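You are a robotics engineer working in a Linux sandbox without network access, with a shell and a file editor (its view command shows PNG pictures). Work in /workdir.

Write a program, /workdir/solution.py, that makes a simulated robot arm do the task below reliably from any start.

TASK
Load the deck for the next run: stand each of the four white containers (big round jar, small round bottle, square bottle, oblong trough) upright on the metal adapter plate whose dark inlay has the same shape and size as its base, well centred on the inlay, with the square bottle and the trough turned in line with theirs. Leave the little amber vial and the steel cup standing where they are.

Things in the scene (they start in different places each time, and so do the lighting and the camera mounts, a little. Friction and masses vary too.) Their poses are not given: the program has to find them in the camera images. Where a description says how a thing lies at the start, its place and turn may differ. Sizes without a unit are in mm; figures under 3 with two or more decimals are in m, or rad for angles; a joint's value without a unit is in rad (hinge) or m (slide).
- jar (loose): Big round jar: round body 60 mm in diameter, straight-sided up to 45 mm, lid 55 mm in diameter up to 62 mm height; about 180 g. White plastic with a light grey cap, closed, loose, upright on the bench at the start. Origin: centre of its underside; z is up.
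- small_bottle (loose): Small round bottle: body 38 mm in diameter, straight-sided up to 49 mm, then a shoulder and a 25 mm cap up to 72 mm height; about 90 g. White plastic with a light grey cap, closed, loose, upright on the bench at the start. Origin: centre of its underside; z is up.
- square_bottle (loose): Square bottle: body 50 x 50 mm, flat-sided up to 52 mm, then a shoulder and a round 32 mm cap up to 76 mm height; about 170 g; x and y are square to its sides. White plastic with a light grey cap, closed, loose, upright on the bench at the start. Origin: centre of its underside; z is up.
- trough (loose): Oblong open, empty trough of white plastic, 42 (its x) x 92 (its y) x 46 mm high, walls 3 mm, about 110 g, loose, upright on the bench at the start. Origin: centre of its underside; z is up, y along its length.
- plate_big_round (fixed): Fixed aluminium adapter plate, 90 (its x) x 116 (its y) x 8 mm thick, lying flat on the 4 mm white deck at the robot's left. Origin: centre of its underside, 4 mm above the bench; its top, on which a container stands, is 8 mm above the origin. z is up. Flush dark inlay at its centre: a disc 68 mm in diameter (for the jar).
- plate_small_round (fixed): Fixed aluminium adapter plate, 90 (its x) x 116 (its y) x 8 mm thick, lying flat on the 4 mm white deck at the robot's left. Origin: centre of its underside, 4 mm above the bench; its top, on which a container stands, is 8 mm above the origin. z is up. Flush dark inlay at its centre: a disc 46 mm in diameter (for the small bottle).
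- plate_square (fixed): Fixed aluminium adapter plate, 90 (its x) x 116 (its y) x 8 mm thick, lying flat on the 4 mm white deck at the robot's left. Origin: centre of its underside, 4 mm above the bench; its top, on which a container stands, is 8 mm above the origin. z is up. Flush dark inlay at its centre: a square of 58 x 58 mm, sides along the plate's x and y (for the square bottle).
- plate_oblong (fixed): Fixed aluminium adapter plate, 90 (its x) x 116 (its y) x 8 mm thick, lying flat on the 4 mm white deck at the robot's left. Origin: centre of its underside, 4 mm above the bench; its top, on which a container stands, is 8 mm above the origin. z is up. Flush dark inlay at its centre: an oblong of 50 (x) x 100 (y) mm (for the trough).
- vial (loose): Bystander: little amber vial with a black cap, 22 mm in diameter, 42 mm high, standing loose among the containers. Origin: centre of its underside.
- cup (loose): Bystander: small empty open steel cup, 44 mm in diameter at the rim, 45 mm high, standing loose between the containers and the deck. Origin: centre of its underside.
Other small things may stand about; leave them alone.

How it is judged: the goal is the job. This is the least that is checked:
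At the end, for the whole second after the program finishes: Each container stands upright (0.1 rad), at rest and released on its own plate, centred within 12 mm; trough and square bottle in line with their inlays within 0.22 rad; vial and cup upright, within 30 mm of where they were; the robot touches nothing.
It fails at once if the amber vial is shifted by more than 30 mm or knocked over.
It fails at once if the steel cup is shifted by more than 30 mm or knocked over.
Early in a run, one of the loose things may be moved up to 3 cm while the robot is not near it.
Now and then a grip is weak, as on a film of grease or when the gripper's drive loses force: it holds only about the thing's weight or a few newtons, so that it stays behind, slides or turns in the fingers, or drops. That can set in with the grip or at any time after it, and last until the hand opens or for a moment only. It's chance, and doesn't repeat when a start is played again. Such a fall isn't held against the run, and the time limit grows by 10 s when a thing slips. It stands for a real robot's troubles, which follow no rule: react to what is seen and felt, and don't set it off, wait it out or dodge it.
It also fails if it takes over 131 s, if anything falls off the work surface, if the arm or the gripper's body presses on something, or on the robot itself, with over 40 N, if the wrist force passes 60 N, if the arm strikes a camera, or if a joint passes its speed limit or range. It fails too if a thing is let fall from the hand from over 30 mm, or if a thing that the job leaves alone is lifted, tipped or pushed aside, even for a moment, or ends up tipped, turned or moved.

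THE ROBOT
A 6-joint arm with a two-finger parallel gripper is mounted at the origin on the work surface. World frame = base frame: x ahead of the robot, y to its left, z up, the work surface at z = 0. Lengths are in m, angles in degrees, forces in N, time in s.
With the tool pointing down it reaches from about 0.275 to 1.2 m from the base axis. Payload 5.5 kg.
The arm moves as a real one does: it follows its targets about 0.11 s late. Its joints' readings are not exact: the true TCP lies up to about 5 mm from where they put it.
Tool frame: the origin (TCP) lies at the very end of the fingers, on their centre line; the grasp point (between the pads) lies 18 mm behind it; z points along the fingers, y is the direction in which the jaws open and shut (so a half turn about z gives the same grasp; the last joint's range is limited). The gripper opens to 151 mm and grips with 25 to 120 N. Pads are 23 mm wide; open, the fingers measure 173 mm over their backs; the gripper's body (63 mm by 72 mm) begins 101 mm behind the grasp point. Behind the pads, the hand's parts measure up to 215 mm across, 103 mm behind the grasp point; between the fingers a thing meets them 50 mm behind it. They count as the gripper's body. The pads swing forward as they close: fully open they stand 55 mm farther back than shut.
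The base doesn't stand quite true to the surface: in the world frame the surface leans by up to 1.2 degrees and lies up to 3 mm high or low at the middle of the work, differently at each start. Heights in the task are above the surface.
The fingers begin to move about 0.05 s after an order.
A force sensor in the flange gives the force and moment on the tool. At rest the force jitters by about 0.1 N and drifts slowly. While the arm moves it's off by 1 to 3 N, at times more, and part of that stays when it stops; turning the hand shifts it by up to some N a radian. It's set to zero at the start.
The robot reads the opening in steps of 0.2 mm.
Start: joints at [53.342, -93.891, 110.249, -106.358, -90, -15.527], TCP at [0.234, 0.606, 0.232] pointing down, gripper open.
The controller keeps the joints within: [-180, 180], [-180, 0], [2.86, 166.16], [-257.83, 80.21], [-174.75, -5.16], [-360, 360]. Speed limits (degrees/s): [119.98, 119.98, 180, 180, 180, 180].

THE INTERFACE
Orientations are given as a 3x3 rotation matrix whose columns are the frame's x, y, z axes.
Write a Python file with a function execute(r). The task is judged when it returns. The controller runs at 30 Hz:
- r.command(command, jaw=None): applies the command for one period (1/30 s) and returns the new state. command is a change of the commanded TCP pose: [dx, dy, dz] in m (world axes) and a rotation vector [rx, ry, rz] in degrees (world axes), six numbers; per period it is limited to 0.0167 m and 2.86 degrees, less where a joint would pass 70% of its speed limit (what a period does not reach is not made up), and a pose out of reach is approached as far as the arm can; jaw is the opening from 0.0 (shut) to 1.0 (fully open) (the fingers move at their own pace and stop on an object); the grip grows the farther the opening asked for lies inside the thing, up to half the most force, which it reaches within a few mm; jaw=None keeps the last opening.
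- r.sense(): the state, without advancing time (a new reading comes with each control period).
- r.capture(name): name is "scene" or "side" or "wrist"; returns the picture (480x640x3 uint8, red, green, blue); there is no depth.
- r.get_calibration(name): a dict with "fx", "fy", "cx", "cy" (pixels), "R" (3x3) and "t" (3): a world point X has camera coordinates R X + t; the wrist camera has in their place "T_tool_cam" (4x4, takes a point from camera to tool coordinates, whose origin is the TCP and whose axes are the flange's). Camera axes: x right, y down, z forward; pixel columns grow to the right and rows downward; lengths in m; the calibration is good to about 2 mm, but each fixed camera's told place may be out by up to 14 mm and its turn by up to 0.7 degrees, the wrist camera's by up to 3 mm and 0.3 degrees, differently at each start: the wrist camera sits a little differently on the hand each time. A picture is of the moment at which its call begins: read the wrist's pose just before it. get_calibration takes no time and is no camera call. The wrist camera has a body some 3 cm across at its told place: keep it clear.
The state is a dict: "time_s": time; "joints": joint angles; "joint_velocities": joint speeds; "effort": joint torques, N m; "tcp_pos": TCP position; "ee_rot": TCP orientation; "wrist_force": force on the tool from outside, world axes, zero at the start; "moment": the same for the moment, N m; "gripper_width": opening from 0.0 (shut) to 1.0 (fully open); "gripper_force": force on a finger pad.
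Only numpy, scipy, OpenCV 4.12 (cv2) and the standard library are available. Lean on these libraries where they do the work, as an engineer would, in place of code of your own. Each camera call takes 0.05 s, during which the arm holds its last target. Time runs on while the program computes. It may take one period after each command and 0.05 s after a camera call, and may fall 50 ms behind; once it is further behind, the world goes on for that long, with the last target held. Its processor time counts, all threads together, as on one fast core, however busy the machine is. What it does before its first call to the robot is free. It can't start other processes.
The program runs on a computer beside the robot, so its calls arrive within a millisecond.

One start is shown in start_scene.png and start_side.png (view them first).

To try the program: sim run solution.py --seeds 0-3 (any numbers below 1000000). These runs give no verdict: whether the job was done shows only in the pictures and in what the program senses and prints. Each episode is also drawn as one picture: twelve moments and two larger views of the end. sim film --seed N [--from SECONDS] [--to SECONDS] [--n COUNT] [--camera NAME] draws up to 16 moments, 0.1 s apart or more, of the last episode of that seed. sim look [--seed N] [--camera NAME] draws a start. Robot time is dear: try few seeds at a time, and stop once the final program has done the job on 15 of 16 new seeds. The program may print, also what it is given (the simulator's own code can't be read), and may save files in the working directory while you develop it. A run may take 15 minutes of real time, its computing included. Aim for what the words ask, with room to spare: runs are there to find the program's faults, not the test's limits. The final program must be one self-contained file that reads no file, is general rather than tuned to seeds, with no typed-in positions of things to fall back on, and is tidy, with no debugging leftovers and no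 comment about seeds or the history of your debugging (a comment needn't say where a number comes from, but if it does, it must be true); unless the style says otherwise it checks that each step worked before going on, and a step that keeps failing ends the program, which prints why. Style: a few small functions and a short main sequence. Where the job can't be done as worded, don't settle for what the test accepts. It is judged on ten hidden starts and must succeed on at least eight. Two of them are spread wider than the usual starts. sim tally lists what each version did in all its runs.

View /workdir/start_scene.png

View /workdir/start_side.png

```bash
cd /workdir; ls -la; sim --help; sim run --help; sim look --help; sim film --help; nproc; python3 -c "import cv2,scipy,numpy;print(cv2.__version__,scipy.__version__,numpy.__version__)"
```

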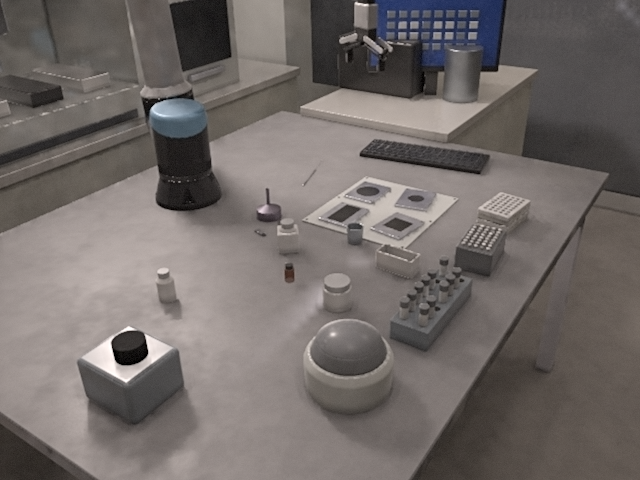

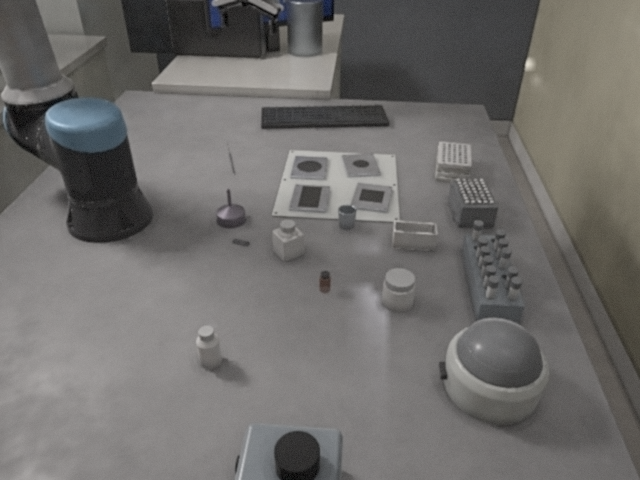

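```text
total 768
drwxr-xr-x  3 agent agent   4096 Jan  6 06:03 .
drwxr-xr-x 23 root  root    4096 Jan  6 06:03 ..
drwxr-xr-x  2 agent agent   4096 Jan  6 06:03 pics
-rw-r--r--  1 agent agent 390102 Jan  1  1970 start_scene.png
-rw-r--r--  1 agent agent 378088 Jan  1  1970 start_side.png
usage: sim [-h] {run,look,film,tally} ...

positional arguments:
  {run,look,film,tally}

options:
  -h, --help            show this help message and exit
usage: sim run [-h] [--seeds SEEDS] [--film] program

positional arguments:
  program

options:
  -h, --help     show this help message and exit
  --seeds SEEDS
  --film
usage: sim look [-h] [--seed SEED] [--camera CAMERA]

options:
  -h, --help       show this help message and exit
  --seed SEED
  --camera CAMERA
usage: sim film [-h] [--seed SEED] [--from START] [--to STOP] [--n N]
                [--camera CAMERA]

options:
  -h, --help       show this help message and exit
  --seed SEED
  --from START
  --to STOP
  --n N
  --camera CAMERA
4
4.12.0 1.16.1 2.3.5
```

```bash
cd /workdir; for s in 1 2 3 4 5 6; do sim look --seed $s; done; sim look --seed 1 --camera wrist; ls pics; sim tally
```

```text
picture: /workdir/pics/look_1.png
picture: /workdir/pics/look_2.png
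picture: /workdir/pics/look_3.png
picture: /workdir/pics/look_4.png
picture: /workdir/pics/look_5.png
picture: /workdir/pics/look_6.png
picture: /workdir/pics/look_7.png
look_1.png
look_2.png
look_3.png
look_4.png
look_5.png
look_6.png
look_7.png
no runs yet
```

```bash
cd /workdir; python3 -c "
import cv2,numpy as np
im=[cv2.imread(f'pics/look_{i}.png') for i in range(1,8)]
print([i.shape for i in im])
cv2.imwrite('m.png',np.vstack([np.hstack(im[0:3]),np.hstack(im[3:6])]))"
```

View /workdir/m.png

View /workdir/pics/look_7.png

```text
[(480, 640, 3), (480, 640, 3), (480, 640, 3), (480, 640, 3), (480, 640, 3), (480, 640, 3), (480, 640, 3)]
```

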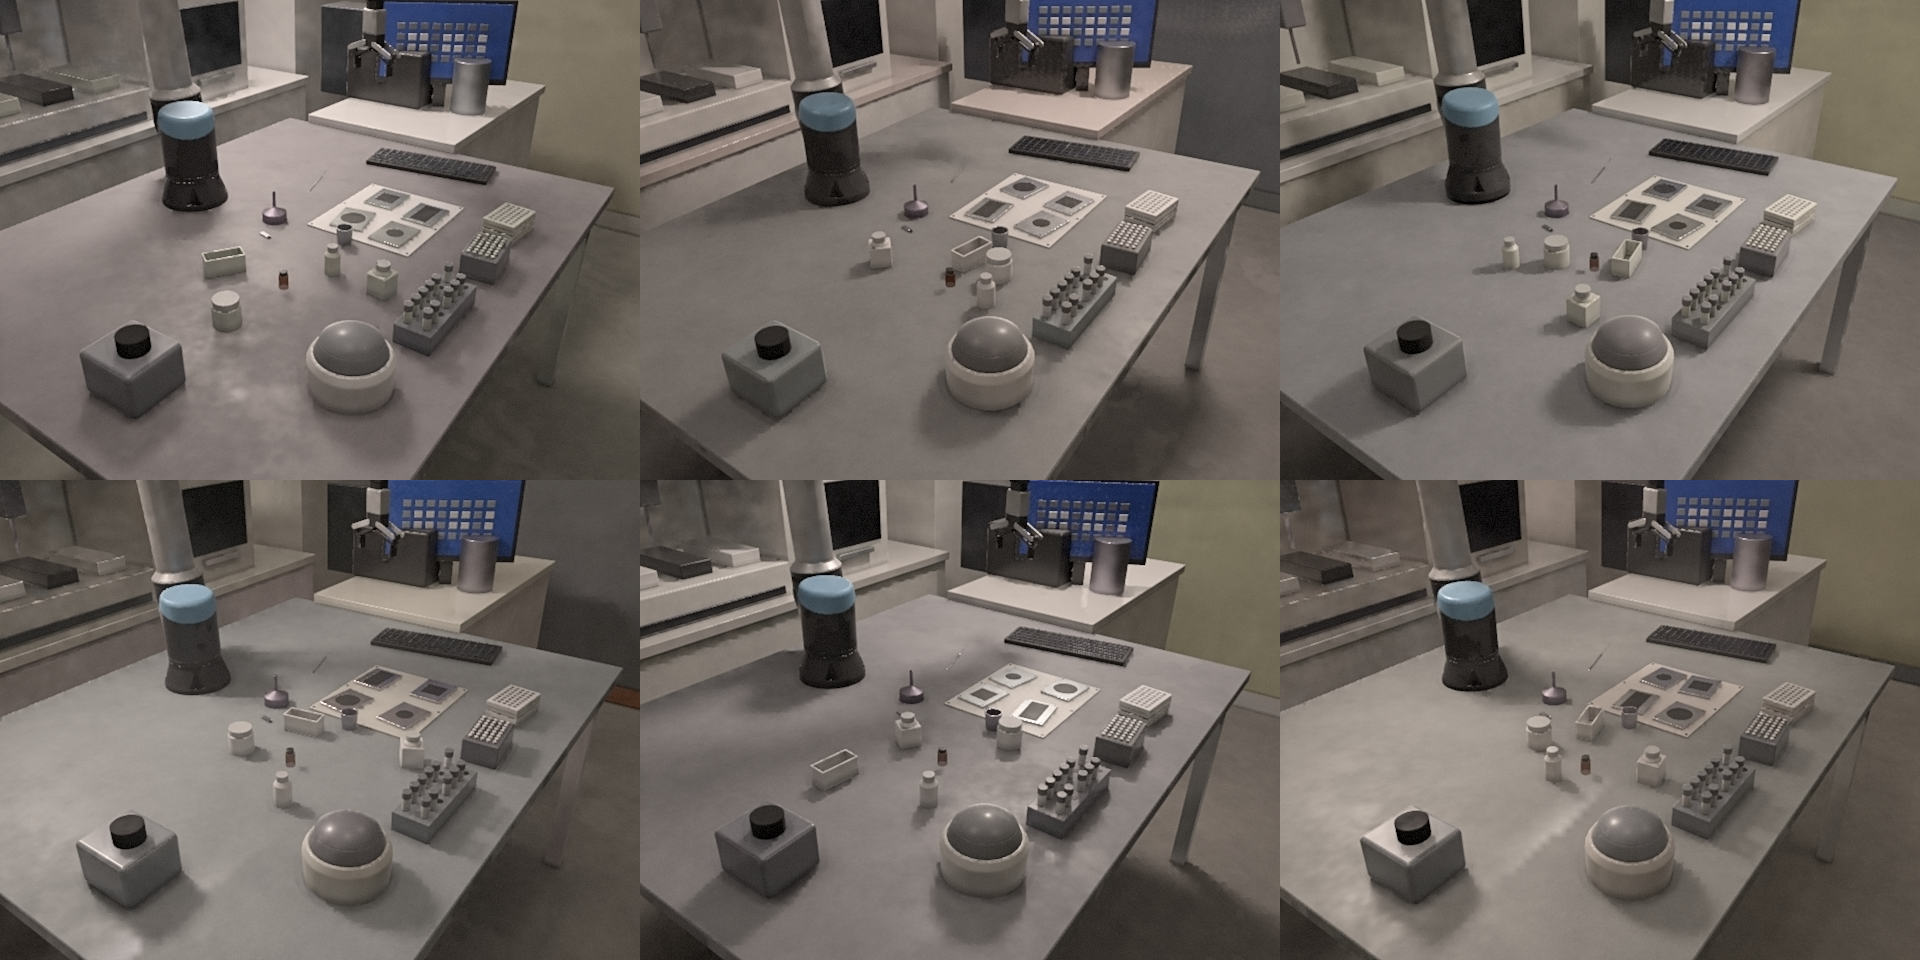

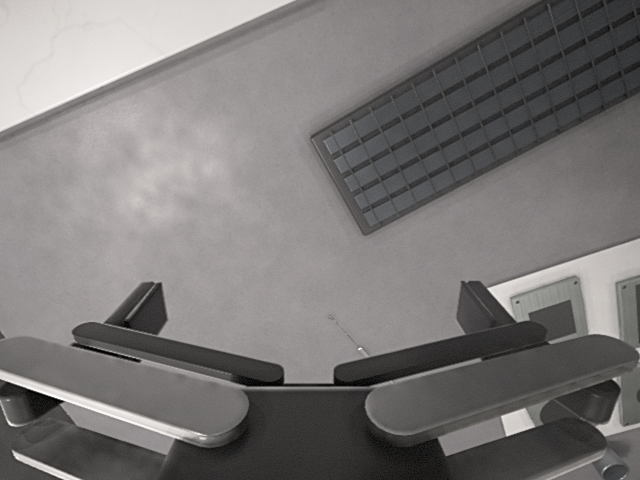

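```bash
cd /workdir; cat > p0.py <<'E'
import numpy as np
np.set_printoptions(precision=4,suppress=True)
def execute(r):
    for n in ("scene","side","wrist"): print(n,r.get_calibration(n))
    print(r.sense())
    print([a for a in dir(r) if not a.startswith('_')])
E
sim run p0.py --seeds 1
```

```text
seed 1: ran (1.3 s)
  peaks (forces smoothed over 0.04 s; joint_speed as a share of its limit): {'wrist_N': 0.04, 'joint_speed': 0.0}
  printed:
    scene {'fx': 610.7559629636211, 'fy': 610.7559629636211, 'cx': 319.9752950790959, 'cy': 245.92671983442293, 'R': array([[ 0.8198,  0.5727, -0.0035],
           [ 0.2646, -0.3842, -0.8845],
           [-0.5079,  0.7242, -0.4665]]), 't': array([-0.3657, -0.1371,  1.7851])}
    side {'fx': 549.5282292271928, 'fy': 549.5282292271928, 'cx': 326.7444651959661, 'cy': 237.1774689301492, 'R': array([[ 0.9974,  0.0574, -0.0428],
           [-0.0006, -0.5919, -0.806 ],
           [-0.0716,  0.804 , -0.5904]]), 't': array([-0.5032, -0.0261,  1.2697])}
    wrist {'fx': 371.2696022746182, 'fy': 371.2696022746182, 'cx': 316.097308402017, 'cy': 237.28354226767732, 'T_tool_cam': array([[-0.0005, -0.9338, -0.3578,  0.0979],
           [ 1.    , -0.0011,  0.0014,  0.0001],
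           [-0.0017, -0.3578,  0.9338, -0.223 ],
           [ 0.    ,  0.    ,  0.    ,  1.    ]])}
    {'time_s': 0.0, 'joints': array([  53.3424,  -93.8905,  110.2486, -106.3583,  -90.0001,  -15.527 ]), 'joint_velocities': array([-0.0198,  0.0398, -0.13  , -0.0387,  0.2324,  0.1341]), 'effort': array([ -0.882 , -39.4695, -47.327 ,  -4.5594,  -0.0136,   0.0144]), 'tcp_pos': array([0.2343, 0.6063, 0.232 ]), 'ee_rot': array([[ 0.3605,  0.9328,  0.    ],
           [ 0.9328, -0.3605,  0.    ],
           [ 0.    ,  0.    , -1.    ]]), 'wrist_force': array([0., 0., 0.]), 'moment': array([0.0099, 0.0066, 0.0037]), 'gripper_force': 0.0, 'gripper_width': 0.9994827586206897}
    ['PlanningError', 'capture', 'command', 'get_calibration', 'sense']
1 run
```

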